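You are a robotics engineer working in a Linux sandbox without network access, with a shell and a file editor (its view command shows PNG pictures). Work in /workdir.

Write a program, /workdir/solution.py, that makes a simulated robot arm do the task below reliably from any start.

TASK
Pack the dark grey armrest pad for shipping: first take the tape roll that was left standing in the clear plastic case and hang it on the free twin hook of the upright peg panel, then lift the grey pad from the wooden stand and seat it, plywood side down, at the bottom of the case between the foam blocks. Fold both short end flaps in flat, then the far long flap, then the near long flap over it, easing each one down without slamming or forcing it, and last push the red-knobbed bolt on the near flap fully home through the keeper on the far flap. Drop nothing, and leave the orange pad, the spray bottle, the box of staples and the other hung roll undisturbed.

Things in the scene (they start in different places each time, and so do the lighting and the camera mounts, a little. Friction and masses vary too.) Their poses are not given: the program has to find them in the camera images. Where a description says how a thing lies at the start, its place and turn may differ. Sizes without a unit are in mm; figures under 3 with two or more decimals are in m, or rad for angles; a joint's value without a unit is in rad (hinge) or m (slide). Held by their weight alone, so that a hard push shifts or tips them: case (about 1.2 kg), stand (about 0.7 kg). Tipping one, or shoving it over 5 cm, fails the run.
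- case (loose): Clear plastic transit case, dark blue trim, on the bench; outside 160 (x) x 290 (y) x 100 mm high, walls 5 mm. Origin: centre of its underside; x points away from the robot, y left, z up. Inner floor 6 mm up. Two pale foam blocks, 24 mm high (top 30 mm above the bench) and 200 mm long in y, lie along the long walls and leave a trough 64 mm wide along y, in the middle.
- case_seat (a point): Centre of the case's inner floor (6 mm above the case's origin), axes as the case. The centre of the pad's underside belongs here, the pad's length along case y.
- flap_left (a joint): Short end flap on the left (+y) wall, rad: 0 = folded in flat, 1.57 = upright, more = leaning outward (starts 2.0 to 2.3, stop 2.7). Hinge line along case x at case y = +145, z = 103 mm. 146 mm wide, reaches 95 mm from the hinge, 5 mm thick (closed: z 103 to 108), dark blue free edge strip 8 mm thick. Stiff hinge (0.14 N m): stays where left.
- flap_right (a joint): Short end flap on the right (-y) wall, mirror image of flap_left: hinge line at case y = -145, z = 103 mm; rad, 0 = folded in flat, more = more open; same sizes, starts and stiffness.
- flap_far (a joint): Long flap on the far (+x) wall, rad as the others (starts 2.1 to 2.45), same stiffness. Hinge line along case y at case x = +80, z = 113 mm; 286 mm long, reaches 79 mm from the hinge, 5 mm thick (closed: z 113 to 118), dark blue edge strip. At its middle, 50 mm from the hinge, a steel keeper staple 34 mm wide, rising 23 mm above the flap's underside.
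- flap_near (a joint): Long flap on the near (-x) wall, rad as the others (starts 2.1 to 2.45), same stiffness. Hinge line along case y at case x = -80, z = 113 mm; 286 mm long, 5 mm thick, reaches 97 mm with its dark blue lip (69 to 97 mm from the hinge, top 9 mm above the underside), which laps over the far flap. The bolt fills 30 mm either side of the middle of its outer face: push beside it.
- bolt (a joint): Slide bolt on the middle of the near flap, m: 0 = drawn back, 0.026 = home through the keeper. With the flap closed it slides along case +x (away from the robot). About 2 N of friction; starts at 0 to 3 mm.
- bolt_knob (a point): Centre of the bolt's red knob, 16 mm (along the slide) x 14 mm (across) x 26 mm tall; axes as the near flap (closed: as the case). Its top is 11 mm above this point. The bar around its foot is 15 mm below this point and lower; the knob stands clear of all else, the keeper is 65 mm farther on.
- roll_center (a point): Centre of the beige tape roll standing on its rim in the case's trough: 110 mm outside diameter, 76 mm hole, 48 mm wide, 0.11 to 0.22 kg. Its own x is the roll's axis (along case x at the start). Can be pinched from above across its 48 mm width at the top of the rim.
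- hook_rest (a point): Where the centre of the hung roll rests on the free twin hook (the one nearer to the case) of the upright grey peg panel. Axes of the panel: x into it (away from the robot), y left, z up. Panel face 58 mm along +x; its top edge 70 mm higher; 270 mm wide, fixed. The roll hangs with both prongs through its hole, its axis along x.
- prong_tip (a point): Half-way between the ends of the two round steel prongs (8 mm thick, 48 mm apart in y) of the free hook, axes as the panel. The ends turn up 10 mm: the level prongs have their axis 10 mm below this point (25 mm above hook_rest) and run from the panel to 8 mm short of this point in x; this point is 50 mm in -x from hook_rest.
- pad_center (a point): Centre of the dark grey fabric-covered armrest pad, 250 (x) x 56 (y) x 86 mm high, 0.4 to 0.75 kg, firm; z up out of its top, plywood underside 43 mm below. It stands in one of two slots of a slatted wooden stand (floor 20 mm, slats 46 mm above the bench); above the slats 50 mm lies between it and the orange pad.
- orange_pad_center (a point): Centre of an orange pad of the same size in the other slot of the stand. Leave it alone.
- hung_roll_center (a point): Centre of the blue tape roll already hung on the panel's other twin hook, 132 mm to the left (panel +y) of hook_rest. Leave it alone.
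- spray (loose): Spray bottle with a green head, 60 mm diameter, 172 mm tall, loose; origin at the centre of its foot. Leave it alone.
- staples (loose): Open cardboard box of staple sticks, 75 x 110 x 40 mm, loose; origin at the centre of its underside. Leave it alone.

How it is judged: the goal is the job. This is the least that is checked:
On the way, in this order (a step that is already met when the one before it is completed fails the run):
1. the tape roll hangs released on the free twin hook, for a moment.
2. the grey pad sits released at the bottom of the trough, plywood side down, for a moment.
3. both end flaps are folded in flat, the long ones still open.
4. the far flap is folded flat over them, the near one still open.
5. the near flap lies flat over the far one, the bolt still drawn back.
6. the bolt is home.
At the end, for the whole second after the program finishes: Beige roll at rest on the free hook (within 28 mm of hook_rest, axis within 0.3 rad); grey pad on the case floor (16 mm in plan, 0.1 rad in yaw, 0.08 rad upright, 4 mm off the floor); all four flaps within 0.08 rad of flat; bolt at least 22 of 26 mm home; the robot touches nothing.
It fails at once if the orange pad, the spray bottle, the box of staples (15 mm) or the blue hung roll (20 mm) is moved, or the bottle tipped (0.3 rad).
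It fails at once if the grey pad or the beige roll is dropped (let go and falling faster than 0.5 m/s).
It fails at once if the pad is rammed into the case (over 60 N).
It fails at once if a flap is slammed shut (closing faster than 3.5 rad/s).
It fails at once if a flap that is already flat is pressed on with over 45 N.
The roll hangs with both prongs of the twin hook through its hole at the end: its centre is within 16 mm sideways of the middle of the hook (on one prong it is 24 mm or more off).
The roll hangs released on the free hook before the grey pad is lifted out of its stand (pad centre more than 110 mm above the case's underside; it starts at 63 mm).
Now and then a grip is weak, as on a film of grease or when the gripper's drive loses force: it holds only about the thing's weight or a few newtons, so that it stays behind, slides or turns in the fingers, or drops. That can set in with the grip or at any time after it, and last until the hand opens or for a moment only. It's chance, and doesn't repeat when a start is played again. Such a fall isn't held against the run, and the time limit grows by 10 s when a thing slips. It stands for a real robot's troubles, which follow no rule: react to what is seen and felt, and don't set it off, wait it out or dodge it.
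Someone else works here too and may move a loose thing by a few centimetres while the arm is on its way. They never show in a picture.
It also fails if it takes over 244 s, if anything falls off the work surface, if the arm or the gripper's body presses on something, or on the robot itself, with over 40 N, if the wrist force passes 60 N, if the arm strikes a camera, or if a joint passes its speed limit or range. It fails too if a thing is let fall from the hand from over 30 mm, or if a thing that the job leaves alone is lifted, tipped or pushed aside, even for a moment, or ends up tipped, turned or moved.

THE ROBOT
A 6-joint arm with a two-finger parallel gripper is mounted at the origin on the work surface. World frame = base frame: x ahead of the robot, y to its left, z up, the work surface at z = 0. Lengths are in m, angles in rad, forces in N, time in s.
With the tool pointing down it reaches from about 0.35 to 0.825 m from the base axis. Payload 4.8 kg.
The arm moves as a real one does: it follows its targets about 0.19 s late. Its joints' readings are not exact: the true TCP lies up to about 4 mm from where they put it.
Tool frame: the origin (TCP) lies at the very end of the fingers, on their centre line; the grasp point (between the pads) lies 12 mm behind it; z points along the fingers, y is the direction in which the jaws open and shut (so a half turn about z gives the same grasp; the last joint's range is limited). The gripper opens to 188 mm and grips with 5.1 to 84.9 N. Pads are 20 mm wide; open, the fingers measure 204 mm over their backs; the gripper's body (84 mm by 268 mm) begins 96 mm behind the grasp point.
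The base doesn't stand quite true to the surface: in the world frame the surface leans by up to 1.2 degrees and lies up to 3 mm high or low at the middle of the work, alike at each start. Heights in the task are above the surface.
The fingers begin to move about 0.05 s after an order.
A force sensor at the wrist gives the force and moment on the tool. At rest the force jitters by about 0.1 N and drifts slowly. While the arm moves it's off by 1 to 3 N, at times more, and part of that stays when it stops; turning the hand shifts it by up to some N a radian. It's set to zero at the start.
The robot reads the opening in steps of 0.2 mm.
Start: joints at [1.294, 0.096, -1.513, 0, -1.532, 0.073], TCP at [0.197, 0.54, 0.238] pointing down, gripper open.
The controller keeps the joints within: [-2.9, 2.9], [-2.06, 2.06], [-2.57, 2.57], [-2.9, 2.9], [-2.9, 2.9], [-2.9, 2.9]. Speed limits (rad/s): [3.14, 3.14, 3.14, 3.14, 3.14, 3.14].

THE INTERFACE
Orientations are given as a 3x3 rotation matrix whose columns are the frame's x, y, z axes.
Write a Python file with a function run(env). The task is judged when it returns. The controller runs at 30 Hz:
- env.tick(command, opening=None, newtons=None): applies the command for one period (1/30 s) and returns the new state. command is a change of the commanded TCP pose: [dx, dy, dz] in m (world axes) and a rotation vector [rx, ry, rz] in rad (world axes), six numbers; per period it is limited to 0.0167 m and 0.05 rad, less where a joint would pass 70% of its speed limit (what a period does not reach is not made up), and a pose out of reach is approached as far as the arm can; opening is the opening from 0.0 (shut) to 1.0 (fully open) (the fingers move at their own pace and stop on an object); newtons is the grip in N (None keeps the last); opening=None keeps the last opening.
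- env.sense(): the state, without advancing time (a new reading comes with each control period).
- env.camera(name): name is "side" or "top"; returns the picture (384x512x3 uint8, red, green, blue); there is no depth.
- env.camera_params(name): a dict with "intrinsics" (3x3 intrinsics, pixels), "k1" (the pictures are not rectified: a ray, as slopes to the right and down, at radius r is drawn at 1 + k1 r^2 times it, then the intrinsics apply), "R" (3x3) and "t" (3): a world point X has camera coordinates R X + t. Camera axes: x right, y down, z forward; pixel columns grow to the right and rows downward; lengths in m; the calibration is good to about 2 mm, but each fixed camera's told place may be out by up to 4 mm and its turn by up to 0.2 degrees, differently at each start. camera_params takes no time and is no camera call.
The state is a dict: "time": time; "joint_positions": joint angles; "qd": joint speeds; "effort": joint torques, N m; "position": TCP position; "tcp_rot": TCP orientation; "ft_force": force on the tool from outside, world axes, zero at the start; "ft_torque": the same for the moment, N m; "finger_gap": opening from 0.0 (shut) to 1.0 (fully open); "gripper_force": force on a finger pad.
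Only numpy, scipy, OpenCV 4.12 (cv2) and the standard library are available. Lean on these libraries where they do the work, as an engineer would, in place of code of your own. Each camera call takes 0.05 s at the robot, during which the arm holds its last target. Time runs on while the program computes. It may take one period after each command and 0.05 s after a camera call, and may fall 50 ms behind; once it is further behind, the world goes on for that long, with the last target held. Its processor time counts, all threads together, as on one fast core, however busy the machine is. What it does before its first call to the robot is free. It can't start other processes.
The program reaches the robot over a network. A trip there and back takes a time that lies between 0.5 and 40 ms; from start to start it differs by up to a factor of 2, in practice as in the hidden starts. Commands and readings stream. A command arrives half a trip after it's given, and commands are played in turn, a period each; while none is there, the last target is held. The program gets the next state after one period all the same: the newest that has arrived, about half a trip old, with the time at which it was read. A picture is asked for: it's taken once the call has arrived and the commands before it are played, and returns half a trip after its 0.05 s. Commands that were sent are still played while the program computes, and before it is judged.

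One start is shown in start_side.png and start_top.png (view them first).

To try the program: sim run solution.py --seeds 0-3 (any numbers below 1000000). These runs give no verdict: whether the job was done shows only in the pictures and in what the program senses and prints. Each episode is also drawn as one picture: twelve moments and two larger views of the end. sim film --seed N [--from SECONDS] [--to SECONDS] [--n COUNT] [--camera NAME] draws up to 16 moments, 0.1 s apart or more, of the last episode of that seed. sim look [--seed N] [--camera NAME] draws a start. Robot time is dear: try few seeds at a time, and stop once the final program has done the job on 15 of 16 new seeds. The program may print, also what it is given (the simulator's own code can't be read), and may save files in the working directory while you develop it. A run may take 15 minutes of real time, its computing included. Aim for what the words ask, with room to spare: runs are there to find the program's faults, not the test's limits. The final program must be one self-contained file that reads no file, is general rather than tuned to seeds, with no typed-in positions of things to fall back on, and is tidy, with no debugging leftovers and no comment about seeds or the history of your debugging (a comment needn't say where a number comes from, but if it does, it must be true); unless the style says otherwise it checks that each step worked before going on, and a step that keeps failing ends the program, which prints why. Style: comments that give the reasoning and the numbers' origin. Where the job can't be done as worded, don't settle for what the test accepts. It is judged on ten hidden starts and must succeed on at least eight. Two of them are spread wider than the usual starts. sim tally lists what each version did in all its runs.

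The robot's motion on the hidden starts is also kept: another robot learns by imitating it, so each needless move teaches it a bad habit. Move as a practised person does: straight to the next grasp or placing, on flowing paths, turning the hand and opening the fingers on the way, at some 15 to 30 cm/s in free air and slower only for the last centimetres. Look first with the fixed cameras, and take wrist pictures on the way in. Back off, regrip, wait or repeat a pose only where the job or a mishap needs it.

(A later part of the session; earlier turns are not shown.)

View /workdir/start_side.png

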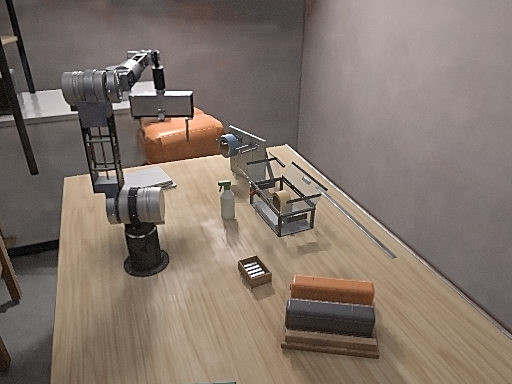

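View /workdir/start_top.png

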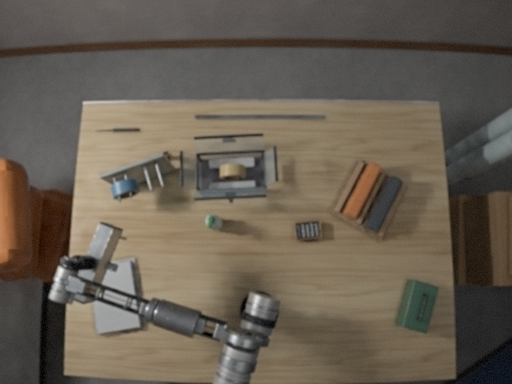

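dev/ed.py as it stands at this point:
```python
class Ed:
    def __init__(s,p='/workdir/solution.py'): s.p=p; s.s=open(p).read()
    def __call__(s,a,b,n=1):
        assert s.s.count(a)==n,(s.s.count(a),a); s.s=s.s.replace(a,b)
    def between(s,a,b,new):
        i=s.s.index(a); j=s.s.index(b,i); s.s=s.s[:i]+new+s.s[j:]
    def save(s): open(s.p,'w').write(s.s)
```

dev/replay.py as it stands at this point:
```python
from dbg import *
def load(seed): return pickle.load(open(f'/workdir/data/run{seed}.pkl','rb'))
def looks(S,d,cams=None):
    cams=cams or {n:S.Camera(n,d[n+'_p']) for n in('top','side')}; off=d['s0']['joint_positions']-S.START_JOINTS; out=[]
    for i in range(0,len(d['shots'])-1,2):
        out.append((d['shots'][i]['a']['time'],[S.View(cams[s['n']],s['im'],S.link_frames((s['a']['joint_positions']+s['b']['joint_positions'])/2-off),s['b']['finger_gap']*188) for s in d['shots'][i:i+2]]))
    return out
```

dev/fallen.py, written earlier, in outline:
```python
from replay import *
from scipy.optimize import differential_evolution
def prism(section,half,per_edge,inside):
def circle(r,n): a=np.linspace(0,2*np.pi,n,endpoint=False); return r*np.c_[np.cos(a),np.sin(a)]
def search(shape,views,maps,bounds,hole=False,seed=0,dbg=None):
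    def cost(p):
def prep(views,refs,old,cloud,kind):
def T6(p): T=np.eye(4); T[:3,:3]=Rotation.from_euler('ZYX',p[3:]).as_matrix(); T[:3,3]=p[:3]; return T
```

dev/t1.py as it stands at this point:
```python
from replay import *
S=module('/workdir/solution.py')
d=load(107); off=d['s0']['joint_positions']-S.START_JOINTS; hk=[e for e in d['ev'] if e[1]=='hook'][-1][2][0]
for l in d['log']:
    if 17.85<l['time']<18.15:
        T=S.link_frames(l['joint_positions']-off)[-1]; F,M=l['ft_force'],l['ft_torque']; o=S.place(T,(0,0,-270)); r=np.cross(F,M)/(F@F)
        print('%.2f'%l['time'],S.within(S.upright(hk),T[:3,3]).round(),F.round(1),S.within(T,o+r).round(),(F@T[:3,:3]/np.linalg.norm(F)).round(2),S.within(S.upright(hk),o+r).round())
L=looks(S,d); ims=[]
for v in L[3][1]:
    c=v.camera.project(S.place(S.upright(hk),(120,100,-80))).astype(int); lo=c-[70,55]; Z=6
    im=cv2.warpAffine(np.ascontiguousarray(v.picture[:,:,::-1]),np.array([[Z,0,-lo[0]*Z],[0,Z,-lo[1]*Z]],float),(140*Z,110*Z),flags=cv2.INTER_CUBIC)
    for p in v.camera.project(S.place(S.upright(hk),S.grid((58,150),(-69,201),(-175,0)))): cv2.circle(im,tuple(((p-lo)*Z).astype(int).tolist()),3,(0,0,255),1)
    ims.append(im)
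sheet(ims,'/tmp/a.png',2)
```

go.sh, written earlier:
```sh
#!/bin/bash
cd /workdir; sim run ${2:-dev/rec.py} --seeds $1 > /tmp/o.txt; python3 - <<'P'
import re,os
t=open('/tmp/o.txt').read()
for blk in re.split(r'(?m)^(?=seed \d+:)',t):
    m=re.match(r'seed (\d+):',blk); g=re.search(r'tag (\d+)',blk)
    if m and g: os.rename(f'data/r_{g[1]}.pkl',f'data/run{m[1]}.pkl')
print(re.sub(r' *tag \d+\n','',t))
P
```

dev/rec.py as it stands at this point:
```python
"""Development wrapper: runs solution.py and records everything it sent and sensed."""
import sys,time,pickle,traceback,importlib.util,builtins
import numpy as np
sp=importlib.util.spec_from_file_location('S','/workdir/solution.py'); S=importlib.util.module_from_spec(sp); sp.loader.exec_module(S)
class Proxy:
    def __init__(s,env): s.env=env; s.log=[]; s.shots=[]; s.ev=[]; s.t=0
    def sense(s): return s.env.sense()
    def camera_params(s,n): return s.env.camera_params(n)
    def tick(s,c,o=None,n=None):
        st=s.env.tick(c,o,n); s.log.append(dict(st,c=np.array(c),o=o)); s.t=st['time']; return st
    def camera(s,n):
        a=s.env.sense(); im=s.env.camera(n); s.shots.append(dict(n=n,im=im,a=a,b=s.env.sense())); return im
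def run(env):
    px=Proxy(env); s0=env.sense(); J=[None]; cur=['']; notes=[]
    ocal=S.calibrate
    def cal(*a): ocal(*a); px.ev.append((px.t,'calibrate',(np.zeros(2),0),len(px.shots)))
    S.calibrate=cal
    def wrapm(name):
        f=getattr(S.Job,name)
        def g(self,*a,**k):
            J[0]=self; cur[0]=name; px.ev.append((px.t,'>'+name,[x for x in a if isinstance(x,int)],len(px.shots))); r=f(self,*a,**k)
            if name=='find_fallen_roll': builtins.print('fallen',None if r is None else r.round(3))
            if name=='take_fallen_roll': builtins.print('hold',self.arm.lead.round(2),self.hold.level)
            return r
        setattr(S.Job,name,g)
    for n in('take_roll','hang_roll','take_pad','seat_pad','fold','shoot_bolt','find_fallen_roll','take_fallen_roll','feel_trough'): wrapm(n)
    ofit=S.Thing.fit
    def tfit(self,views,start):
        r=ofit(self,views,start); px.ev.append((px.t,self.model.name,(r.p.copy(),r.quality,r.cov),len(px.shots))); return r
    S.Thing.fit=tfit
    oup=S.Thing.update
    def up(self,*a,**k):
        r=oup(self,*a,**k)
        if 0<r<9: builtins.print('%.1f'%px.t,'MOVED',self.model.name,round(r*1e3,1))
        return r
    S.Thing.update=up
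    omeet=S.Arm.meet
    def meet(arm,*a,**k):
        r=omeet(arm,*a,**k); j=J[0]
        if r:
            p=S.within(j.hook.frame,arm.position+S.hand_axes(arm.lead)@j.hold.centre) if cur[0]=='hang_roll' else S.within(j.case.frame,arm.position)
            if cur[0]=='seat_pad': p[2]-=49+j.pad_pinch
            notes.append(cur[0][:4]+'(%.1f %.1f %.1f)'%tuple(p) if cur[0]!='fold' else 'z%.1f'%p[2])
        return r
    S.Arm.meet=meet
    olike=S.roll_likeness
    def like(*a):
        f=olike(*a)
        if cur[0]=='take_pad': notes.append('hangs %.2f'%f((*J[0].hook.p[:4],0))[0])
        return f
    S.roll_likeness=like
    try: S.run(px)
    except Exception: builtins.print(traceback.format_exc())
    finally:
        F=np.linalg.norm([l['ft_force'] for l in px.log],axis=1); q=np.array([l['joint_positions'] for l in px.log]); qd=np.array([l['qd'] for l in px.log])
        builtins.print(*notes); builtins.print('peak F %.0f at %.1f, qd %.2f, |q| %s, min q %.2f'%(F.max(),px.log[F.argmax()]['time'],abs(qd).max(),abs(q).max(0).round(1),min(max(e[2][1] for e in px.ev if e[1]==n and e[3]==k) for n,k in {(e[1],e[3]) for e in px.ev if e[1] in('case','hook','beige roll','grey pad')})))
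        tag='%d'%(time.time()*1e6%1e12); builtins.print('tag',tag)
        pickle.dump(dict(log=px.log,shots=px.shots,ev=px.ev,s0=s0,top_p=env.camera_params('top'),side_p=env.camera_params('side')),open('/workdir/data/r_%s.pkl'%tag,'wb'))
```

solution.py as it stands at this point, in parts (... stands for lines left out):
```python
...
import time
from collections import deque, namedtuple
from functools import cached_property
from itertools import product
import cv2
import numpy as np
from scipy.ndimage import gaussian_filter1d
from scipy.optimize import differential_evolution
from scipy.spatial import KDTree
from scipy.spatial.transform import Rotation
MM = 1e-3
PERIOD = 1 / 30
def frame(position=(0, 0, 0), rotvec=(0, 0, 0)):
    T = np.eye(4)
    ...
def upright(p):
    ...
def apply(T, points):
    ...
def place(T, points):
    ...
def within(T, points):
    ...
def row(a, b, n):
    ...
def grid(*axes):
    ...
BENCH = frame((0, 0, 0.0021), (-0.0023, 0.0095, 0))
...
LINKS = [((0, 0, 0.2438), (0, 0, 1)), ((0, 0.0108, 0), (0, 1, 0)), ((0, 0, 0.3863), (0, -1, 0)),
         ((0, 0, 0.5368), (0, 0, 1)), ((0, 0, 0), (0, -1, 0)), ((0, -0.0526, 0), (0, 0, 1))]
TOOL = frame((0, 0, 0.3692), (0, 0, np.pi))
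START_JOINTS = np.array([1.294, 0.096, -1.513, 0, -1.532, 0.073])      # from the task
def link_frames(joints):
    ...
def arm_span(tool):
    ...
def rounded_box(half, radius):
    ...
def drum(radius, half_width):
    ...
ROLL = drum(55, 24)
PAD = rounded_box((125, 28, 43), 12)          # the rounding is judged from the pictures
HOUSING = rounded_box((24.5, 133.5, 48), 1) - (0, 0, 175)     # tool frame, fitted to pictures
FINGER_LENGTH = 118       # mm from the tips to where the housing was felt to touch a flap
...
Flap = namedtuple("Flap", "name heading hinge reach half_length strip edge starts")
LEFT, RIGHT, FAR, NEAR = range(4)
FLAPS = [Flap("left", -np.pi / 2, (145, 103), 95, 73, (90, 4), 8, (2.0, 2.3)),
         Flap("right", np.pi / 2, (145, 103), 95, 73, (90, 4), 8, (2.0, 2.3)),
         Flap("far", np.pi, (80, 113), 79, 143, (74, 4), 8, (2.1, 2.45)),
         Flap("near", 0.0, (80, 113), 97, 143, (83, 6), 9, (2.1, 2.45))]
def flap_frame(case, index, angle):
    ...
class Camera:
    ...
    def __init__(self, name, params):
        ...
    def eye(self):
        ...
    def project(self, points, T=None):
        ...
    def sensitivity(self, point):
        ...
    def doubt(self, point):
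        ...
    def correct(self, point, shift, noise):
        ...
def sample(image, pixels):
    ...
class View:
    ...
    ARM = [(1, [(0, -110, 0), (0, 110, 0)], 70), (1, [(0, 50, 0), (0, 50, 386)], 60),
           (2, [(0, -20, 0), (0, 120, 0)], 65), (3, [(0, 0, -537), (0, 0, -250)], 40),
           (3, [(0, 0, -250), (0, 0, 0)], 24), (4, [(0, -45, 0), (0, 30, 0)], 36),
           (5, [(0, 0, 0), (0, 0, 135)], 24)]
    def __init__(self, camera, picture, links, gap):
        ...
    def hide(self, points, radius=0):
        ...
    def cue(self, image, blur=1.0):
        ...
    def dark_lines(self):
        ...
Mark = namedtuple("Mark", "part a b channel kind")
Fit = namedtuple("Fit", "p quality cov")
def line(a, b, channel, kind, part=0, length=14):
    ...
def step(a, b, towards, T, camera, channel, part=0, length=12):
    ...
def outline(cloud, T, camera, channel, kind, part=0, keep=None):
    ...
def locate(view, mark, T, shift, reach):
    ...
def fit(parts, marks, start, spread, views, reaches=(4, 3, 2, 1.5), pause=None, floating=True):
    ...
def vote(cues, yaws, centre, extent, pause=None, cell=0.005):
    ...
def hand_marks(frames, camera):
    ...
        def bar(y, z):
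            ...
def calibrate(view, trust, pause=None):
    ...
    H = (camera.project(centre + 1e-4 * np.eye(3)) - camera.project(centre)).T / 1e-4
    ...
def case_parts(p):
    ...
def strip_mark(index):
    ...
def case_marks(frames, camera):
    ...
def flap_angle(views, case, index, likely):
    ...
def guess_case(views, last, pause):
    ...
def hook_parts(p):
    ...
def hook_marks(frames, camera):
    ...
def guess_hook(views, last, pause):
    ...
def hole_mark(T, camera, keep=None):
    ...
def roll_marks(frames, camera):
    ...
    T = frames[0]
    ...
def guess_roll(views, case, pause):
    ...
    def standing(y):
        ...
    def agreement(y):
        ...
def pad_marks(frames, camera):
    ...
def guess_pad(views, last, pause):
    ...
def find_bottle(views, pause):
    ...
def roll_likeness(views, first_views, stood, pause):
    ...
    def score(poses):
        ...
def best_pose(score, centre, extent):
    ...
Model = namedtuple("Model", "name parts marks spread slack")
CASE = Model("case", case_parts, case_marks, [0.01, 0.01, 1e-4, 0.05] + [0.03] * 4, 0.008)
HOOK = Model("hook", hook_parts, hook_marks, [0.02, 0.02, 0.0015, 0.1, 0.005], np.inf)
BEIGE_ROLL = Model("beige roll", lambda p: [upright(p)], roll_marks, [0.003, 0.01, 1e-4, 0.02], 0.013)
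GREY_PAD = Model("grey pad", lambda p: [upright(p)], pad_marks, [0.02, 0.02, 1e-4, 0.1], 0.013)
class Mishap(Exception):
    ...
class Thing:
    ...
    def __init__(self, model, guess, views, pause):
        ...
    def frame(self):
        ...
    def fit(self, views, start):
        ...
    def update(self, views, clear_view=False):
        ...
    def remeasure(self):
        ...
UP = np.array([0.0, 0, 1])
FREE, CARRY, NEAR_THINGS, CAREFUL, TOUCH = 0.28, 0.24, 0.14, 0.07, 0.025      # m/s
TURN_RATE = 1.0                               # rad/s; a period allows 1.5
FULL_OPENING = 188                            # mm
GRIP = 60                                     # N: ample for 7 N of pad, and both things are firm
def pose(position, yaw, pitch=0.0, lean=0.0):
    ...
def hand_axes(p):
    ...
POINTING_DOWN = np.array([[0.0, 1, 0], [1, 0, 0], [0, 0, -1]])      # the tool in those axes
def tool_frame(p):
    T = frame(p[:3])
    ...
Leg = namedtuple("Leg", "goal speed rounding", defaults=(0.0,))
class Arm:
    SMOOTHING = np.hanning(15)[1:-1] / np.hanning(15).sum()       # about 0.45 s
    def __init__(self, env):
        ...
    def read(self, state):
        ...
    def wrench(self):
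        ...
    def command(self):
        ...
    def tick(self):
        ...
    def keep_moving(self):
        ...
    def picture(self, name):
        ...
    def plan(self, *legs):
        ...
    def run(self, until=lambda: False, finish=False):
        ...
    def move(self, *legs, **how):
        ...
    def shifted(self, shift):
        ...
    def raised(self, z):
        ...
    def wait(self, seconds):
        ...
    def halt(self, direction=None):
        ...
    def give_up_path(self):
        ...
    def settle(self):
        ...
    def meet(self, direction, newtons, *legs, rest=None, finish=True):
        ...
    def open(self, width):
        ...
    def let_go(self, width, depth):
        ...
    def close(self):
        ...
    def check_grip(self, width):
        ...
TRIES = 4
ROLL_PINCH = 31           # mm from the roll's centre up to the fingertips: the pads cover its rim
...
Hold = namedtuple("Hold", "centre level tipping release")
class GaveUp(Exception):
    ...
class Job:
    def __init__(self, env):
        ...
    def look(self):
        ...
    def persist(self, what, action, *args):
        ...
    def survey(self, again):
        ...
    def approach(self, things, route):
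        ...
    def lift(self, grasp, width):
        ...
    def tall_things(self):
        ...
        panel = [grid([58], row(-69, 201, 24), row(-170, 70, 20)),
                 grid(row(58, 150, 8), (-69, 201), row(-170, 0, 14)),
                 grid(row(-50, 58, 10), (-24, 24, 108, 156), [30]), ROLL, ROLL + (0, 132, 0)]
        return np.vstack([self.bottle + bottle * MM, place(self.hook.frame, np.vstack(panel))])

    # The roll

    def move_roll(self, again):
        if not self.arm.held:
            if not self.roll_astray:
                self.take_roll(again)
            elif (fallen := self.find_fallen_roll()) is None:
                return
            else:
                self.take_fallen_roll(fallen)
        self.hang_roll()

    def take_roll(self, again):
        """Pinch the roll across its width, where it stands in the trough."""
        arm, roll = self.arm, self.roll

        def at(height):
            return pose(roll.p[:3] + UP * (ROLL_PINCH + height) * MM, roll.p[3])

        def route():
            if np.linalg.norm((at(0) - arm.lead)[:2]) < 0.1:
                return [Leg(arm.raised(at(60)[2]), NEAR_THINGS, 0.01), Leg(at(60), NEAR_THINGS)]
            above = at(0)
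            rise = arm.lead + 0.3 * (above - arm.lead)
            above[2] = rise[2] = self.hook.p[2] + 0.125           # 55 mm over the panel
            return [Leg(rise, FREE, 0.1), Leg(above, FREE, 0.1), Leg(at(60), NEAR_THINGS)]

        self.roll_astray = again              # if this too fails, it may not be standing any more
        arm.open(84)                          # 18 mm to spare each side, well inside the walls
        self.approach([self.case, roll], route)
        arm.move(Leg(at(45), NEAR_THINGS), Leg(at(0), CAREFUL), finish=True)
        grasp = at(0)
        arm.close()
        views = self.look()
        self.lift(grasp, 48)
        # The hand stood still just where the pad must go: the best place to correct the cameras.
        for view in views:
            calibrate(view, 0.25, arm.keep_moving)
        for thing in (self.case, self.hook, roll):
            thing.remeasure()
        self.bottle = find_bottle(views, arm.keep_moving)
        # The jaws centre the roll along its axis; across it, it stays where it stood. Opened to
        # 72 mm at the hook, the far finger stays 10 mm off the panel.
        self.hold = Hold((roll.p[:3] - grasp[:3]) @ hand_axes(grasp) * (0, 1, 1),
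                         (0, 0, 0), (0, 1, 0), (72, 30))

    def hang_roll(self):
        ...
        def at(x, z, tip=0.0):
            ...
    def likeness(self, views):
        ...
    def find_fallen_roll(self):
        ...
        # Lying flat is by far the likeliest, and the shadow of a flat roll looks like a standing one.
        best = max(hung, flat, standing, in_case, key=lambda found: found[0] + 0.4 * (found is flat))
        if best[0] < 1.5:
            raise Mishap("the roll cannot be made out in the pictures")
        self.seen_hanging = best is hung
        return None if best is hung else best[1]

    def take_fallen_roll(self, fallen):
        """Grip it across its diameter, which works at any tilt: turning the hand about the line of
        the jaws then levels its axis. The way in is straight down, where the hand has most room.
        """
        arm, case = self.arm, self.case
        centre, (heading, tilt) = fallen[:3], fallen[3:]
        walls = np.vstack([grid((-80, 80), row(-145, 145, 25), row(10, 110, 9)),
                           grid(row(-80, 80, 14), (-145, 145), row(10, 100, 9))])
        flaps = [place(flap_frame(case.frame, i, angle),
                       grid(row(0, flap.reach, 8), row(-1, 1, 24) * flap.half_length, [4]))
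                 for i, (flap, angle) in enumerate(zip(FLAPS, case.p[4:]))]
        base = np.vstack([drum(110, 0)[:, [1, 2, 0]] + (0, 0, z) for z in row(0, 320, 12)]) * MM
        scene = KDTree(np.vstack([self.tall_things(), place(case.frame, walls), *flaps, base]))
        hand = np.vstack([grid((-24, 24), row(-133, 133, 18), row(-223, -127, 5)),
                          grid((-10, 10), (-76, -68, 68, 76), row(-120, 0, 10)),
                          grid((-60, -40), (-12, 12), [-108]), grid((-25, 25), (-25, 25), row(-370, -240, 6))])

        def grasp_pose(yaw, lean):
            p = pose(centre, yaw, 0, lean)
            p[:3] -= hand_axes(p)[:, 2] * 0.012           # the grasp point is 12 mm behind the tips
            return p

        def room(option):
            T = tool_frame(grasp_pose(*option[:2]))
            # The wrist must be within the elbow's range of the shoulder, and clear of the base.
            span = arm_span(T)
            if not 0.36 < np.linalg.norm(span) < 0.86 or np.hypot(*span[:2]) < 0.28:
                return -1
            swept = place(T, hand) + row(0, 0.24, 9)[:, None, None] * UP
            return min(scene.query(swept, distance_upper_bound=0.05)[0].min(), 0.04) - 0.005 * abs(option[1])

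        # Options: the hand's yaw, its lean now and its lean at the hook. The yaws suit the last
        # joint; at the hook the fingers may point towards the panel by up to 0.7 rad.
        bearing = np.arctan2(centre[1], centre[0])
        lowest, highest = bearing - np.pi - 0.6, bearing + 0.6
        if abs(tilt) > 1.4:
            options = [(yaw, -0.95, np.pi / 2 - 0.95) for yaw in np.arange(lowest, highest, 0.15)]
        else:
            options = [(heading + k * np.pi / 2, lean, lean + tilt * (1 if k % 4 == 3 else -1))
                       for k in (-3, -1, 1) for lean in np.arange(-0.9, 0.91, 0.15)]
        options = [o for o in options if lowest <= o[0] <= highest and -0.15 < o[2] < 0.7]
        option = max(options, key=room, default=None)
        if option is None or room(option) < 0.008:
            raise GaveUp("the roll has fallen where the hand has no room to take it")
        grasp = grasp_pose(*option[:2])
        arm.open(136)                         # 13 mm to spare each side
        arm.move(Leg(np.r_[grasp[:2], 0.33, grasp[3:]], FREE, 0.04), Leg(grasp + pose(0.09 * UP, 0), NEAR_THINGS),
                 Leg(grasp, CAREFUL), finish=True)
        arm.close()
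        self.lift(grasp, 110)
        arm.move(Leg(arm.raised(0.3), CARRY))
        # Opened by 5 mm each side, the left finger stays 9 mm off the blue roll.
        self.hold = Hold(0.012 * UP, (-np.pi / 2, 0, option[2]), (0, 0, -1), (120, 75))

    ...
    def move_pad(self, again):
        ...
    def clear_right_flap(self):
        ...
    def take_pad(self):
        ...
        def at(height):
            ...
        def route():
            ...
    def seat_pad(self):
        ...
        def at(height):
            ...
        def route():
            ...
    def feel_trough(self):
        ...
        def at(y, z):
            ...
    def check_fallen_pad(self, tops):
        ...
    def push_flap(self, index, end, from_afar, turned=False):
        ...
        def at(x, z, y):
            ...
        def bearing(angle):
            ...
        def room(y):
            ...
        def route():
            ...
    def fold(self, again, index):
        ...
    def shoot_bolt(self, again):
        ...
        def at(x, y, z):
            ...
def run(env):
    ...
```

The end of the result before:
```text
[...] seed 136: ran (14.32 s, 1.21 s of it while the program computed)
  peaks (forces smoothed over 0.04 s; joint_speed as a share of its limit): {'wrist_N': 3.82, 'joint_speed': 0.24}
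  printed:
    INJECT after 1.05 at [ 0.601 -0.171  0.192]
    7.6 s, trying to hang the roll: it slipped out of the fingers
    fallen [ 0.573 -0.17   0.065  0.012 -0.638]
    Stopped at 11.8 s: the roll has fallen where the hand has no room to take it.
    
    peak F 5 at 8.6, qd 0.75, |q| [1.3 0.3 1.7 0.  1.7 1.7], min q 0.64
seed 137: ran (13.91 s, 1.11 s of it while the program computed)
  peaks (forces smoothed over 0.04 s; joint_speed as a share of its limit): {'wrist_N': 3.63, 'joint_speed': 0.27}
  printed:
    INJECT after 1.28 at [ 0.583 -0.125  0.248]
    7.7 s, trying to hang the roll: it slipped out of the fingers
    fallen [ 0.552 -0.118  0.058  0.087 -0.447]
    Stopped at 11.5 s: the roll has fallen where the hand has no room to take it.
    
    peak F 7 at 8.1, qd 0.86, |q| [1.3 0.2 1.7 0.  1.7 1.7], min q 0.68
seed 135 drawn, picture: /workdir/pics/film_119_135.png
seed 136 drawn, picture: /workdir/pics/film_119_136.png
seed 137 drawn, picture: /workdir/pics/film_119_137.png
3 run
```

```bash
cd /workdir/dev && python3 - <<'E'
from ed import Ed
e=Ed()
e.between("    def move_roll(self","    def take_roll",'''    def move_roll(self, again):
        if self.roll_astray and not self.arm.held:
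            fallen = self.find_fallen_roll()
            if fallen is None:
                return
            x, y, z = within(self.case.frame, fallen[:3])
            if abs(x) > 45 or abs(y) > 100 or z > 85 or abs(fallen[4]) > 0.9:
                self.take_fallen_roll(fallen)
            elif abs(fallen[4]) > 0.2:
                self.stand_roll_up(np.sign(fallen[4]), y)
        if not self.arm.held:
            self.take_roll(again)
        self.hang_roll()

''')
e("    def take_fallen_roll(self",'''    def stand_roll_up(self, side, y):
        """It leans in the trough against the far (1) or near (-1) wall. The shut fingers come down
        beside that wall onto its tread and draw it in, until its face is upright, 24 mm out.
        """
        arm, case = self.arm, self.case

        def at(x, z):
            return pose(place(case.frame, (side * x, y, z)), case.p[3])

        arm.open(0)
        arm.move(Leg(at(60, 320), FREE, 0.05), Leg(at(60, 160), NEAR_THINGS), Leg(at(60, 135), CAREFUL))
        arm.meet(-UP, 3, Leg(at(60, 88), TOUCH), rest=np.zeros(3))
        arm.move(Leg(at(34, arm.lead[2] / MM), TOUCH), finish=True)
        arm.move(Leg(at(42, 110), CAREFUL), Leg(at(42, 150), CAREFUL), finish=True)

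    def take_fallen_roll(self''')
e.save()
e=Ed('rec.py'); e("'feel_trough'","'feel_trough','stand_roll_up'"); e.save()
E
cd ..; dev/go.sh 135-137 dev/drop.py
```

```text
seed 135: ran (29.46 s, 3.41 s of it while the program computed)
  peaks (forces smoothed over 0.04 s; joint_speed as a share of its limit): {'wrist_N': 10.21, 'joint_speed': 0.27}
  printed:
    INJECT after 1.59 at [0.612 0.043 0.308]
    7.6 s, trying to hang the roll: it slipped out of the fingers
    fallen [ 0.628  0.112  0.068 -0.039  0.618]
    21.8 MOVED case 22.3
    21.8 s, trying to hang the roll: the beige roll cannot be made out in the pictures
    fallen [ 0.602  0.112  0.063 -0.277  1.085]
    Stopped at 26.4 s: the roll has fallen where the hand has no room to take it.
    stan(61.6 53.7 102.5)
    peak F 11 at 18.3, qd 0.85, |q| [1.3 0.4 1.6 0.  1.7 1.6], min q 0.39
seed 136: ran (48.31 s, 3.9 s of it while the program computed)
  peaks (forces smoothed over 0.04 s; joint_speed as a share of its limit): {'wrist_N': 23.31, 'joint_speed': 0.25}
  printed:
    INJECT after 1.05 at [ 0.601 -0.171  0.192]
    7.6 s, trying to hang the roll: it slipped out of the fingers
    fallen [ 0.573 -0.17   0.066  0.008 -0.646]
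    20.0 s, trying to hang the roll: the hand ran into something
    fallen [ 0.573 -0.17   0.065  0.001 -0.644]
    33.5 s, trying to hang the roll: the hand ran into something
    fallen [ 0.574 -0.169  0.064  0.005 -0.643]
    47.0 s, trying to hang the roll: the hand ran into something
    Stopped at 47.0 s: could not hang the roll in 4 tries; the last time the hand ran into something.
    stan(-59.9 -21.4 113.2) stan(-60.2 -21.6 112.9) stan(-60.0 -20.4 113.0)
    peak F 23 at 33.5, qd 0.79, |q| [1.3 0.3 1.7 0.  1.7 1.8], min q 0.65
seed 137: ran (58.72 s, 3.45 s of it while the program computed)
  peaks (forces smoothed over 0.04 s; joint_speed as a share of its limit): {'wrist_N': 24.27, 'joint_speed': 0.27}
  printed:
    INJECT after 1.28 at [ 0.583 -0.125  0.248]
    7.7 s, trying to hang the roll: it slipped out of the fingers
    fallen [ 0.553 -0.118  0.059  0.08  -0.443]
    19.3 s, trying to hang the roll: the hand ran into something
    fallen [ 0.553 -0.117  0.058  0.082 -0.437]
    32.4 s, trying to hang the roll: the hand ran into something
    fallen [ 0.578 -0.119  0.065  0.033  0.141]
    Stopped at 57.4 s: END OF TEST.
    stan(-60.0 10.5 112.6) stan(-60.0 11.3 112.6) hang(2.3 -2.0 14.1) hang(1.4 -8.0 4.4) hangs 3.59
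    peak F 25 at 19.4, qd 0.86, |q| [1.3 0.5 1.9 0.  1.7 1.8], min q 0.66
seed 135 drawn, picture: /workdir/pics/film_122_135.png
seed 136 drawn, picture: /workdir/pics/film_122_136.png
seed 137 drawn, picture: /workdir/pics/film_122_137.png
3 run
```

```bash
cd /workdir/dev && cat > t1.py <<'E'
from replay import *
S=module('/workdir/solution.py'); from fallen import show
ims=[]
for s,p in ((135,[0.628,0.112,0.068,-0.039,0.618]),(136,[0.573,-0.17,0.066,0.008,-0.646]),(137,[0.553,-0.118,0.059,0.08,-0.443])):
    d=load(s); L=looks(S,d); [S.calibrate(v,.6) for v in L[0][1]]; [S.calibrate(v,.25) for v in L[2][1]]
    case=S.upright([e for e in d['ev'] if e[1]=='case'][3][2][0]); off=d['s0']['joint_positions']-S.START_JOINTS
    print(s,S.within(case,p[:3]).round())
    ims.append(show(L[3][1],[0,0],np.r_[p,0],S.ROLL,7))
    t0=[e[0] for e in d['ev'] if e[1]=='>stand_roll_up'][0]
    for l in d['log'][::5]:
        X=S.within(case,S.link_frames(l['joint_positions']-off)[-1][:3,3])
        if t0<l['time']<t0+9 and X[2]<120: print('%.2f'%l['time'],X.round(),l['ft_force'].round(0))
sheet(ims,'/tmp/a.png',1)
E
python3 t1.py
```

View /tmp/a.png

```text
135 [20. 54. 68.]
17.26 [ 60.  54. 117.] [ 0.  0. -0.]
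17.43 [ 60.  54. 113.] [-0. -0. -1.]
17.59 [ 60.  54. 109.] [ 0. -0. -0.]
17.76 [ 61.  54. 105.] [1. 0. 0.]
17.93 [ 62.  54. 102.] [3. 1. 4.]
18.09 [ 62.  54. 101.] [4. 0. 5.]
18.26 [ 62.  54. 101.] [7. 1. 7.]
18.43 [ 58.  53. 100.] [6. 2. 7.]
18.59 [ 53.  54. 100.] [5. 1. 7.]
18.76 [ 49.  54. 100.] [6. 2. 7.]
18.93 [ 45.  55. 100.] [6. 1. 7.]
19.09 [ 41.  55. 100.] [5. 1. 7.]
19.26 [ 37.  56. 100.] [5. 1. 7.]
19.43 [ 35.  56. 100.] [5. 2. 7.]
19.59 [ 35.  56. 100.] [5. 2. 7.]
19.76 [ 35.  56. 100.] [5. 2. 7.]
136 [-24. -21.  66.]
18.32 [-60. -21. 120.] [ 0. -0.  0.]
18.49 [-60. -21. 116.] [-0. -0. -0.]
18.66 [-60. -21. 113.] [-0. -0.  8.]
18.82 [-60. -21. 113.] [-0. -0.  7.]
18.99 [-60. -21. 112.] [-0.  0.  9.]
19.16 [-60. -22. 113.] [-3.  0. 12.]
19.32 [-56. -23. 113.] [-4.  1. 16.]
19.49 [-51. -24. 115.] [-5.  0. 18.]
19.66 [-46. -24. 115.] [-4.  0. 20.]
19.82 [-41. -25. 116.] [-2.  0. 22.]
19.99 [-37. -25. 117.] [-2.  0. 22.]
20.16 [-38. -25. 117.] [-2.  1. 20.]
20.32 [-40. -26. 117.] [-2. -0. 10.]
20.49 [-44. -29. 118.] [-0. -0.  1.]
137 [-23.  11.  59.]
17.76 [-60.  11. 120.] [ 0. -0.  0.]
17.93 [-60.  11. 116.] [1. 0. 0.]
18.09 [-60.  10. 112.] [0. 0. 7.]
18.26 [-60.  10. 112.] [0. 0. 8.]
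18.43 [-60.  10. 112.] [ 0.  1. 10.]
18.59 [-60.  10. 112.] [-3.  1. 12.]
18.76 [-57.  10. 113.] [-5.  1. 16.]
18.93 [-52.   9. 114.] [-4.  0. 20.]
19.09 [-47.   8. 115.] [-5.  1. 22.]
19.26 [-42.   8. 116.] [-3.  1. 24.]
19.43 [-38.   7. 116.] [-1.  1. 21.]
19.59 [-40.   7. 116.] [-2.  1. 16.]
19.76 [-45.   6. 116.] [-1.  1.  5.]
19.93 [-49.   3. 117.] [-0. -1. -0.]
20.09 [-49.   2. 120.] [-0.  0. -0.]
```

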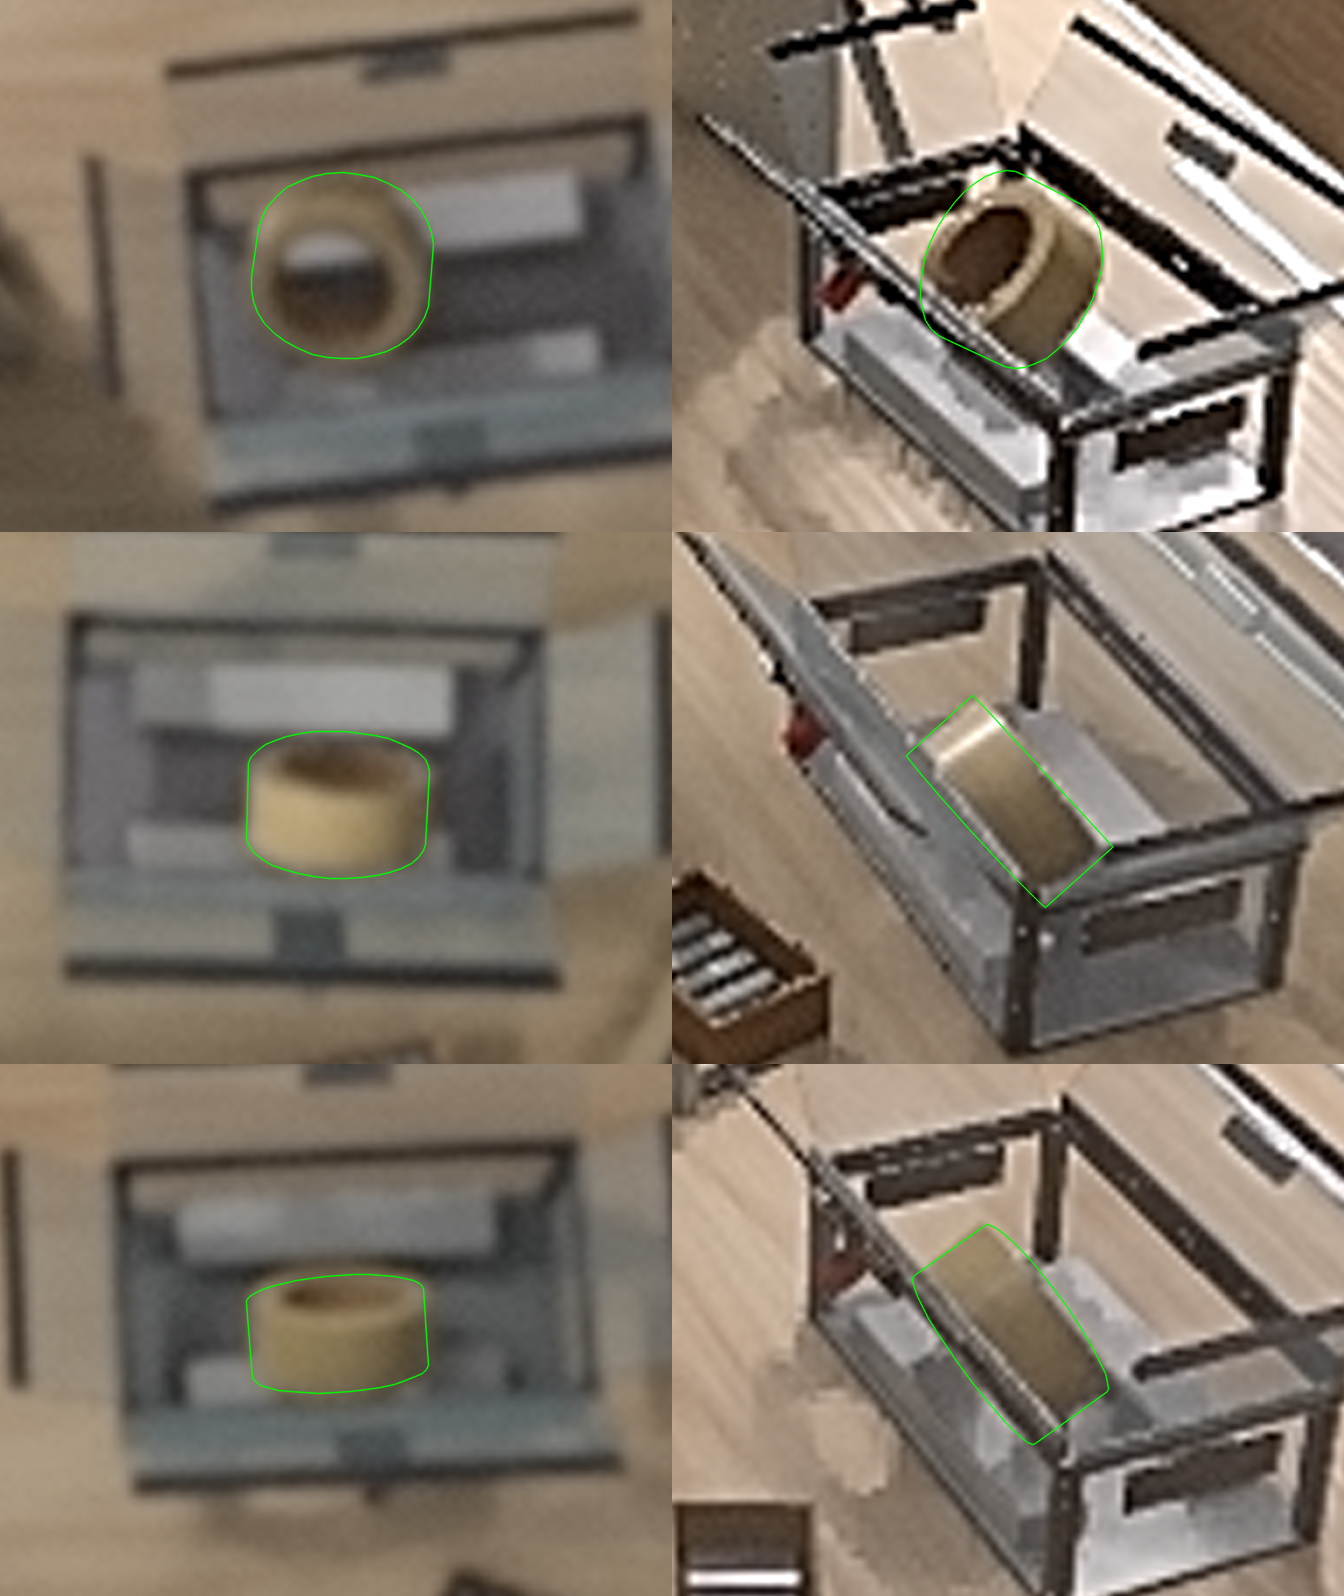

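```bash
cd /workdir/dev && python3 - <<'E'
from ed import Ed
e=Ed()
e.between("    def stand_roll_up","    def take_fallen_roll","")
e('''            x, y, z = within(self.case.frame, fallen[:3])
            if abs(x) > 45 or abs(y) > 100 or z > 85 or abs(fallen[4]) > 0.9:
                self.take_fallen_roll(fallen)
            elif abs(fallen[4]) > 0.2:
                self.stand_roll_up(np.sign(fallen[4]), y)
''','''            back_in_trough = np.all(abs(within(self.case.frame, fallen[:3])) < (20, 100, 75))
            if not back_in_trough or abs(fallen[4]) > 0.2:
                self.take_fallen_roll(fallen)
''')
e('''        # Options: the hand's yaw, its lean now and its lean at the hook. The yaws suit the last
        # joint; at the hook the fingers may point towards the panel by up to 0.7 rad.
''','''        # Options: the hand's yaw, its lean now and the lean that levels the roll. The yaws suit the
        # last joint. At the hook, reach allows leans of -0.25 to 0.7, and the prongs still go
        # through a roll that is left 0.25 off level.
''')
e("and -0.15 < o[2] < 0.7]","and -0.5 < o[2] < 0.95]")
e("(-np.pi / 2, 0, option[2]), (0, 0, -1), (120, 75))","(-np.pi / 2, 0, np.clip(option[2], -0.25, 0.7)), (0, 0, -1), (120, 75))")
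e.save()
e=Ed('rec.py'); e(",'stand_roll_up'",""); e.save()
E
cd ..; dev/go.sh 136,137 dev/drop.py
```

```text
seed 136: ran (33.73 s, 1.29 s of it while the program computed)
  peaks (forces smoothed over 0.04 s; joint_speed as a share of its limit): {'wrist_N': 8.02, 'joint_speed': 0.24}
  printed:
    INJECT after 1.05 at [ 0.601 -0.171  0.192]
    7.7 s, trying to hang the roll: it slipped out of the fingers
    fallen [ 0.574 -0.17   0.064  0.006 -0.646]
    hold [ 0.58 -0.17  0.3  -1.56  0.    0.15] (-1.5707963267948966, 0, np.float64(-0.25))
    Stopped at 32.4 s: END OF TEST.
    hang(2.8 -4.5 3.3) hangs 3.13
    peak F 11 at 26.2, qd 0.75, |q| [1.3 0.7 1.8 0.1 1.9 1.7], min q 0.65
seed 137: ran (34.7 s, 1.16 s of it while the program computed)
  peaks (forces smoothed over 0.04 s; joint_speed as a share of its limit): {'wrist_N': 9.39, 'joint_speed': 0.27}
  printed:
    INJECT after 1.28 at [ 0.583 -0.125  0.248]
    7.7 s, trying to hang the roll: it slipped out of the fingers
    fallen [ 0.553 -0.118  0.058  0.078 -0.449]
    19.1 s: the grip is weak (24 N), taking it anew
    hold [ 0.55 -0.12  0.3  -1.49  0.    0.  ] (-1.5707963267948966, 0, np.float64(-0.25))
    Stopped at 33.4 s: END OF TEST.
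    hang(1.4 -1.1 8.7) hang(0.1 -2.7 8.5) hangs 2.97
    peak F 10 at 26.1, qd 0.86, |q| [1.3 0.5 1.8 0.1 1.8 1.7], min q 0.68
seed 136 drawn, picture: /workdir/pics/film_124_136.png
seed 137 drawn, picture: /workdir/pics/film_124_137.png
2 run
```

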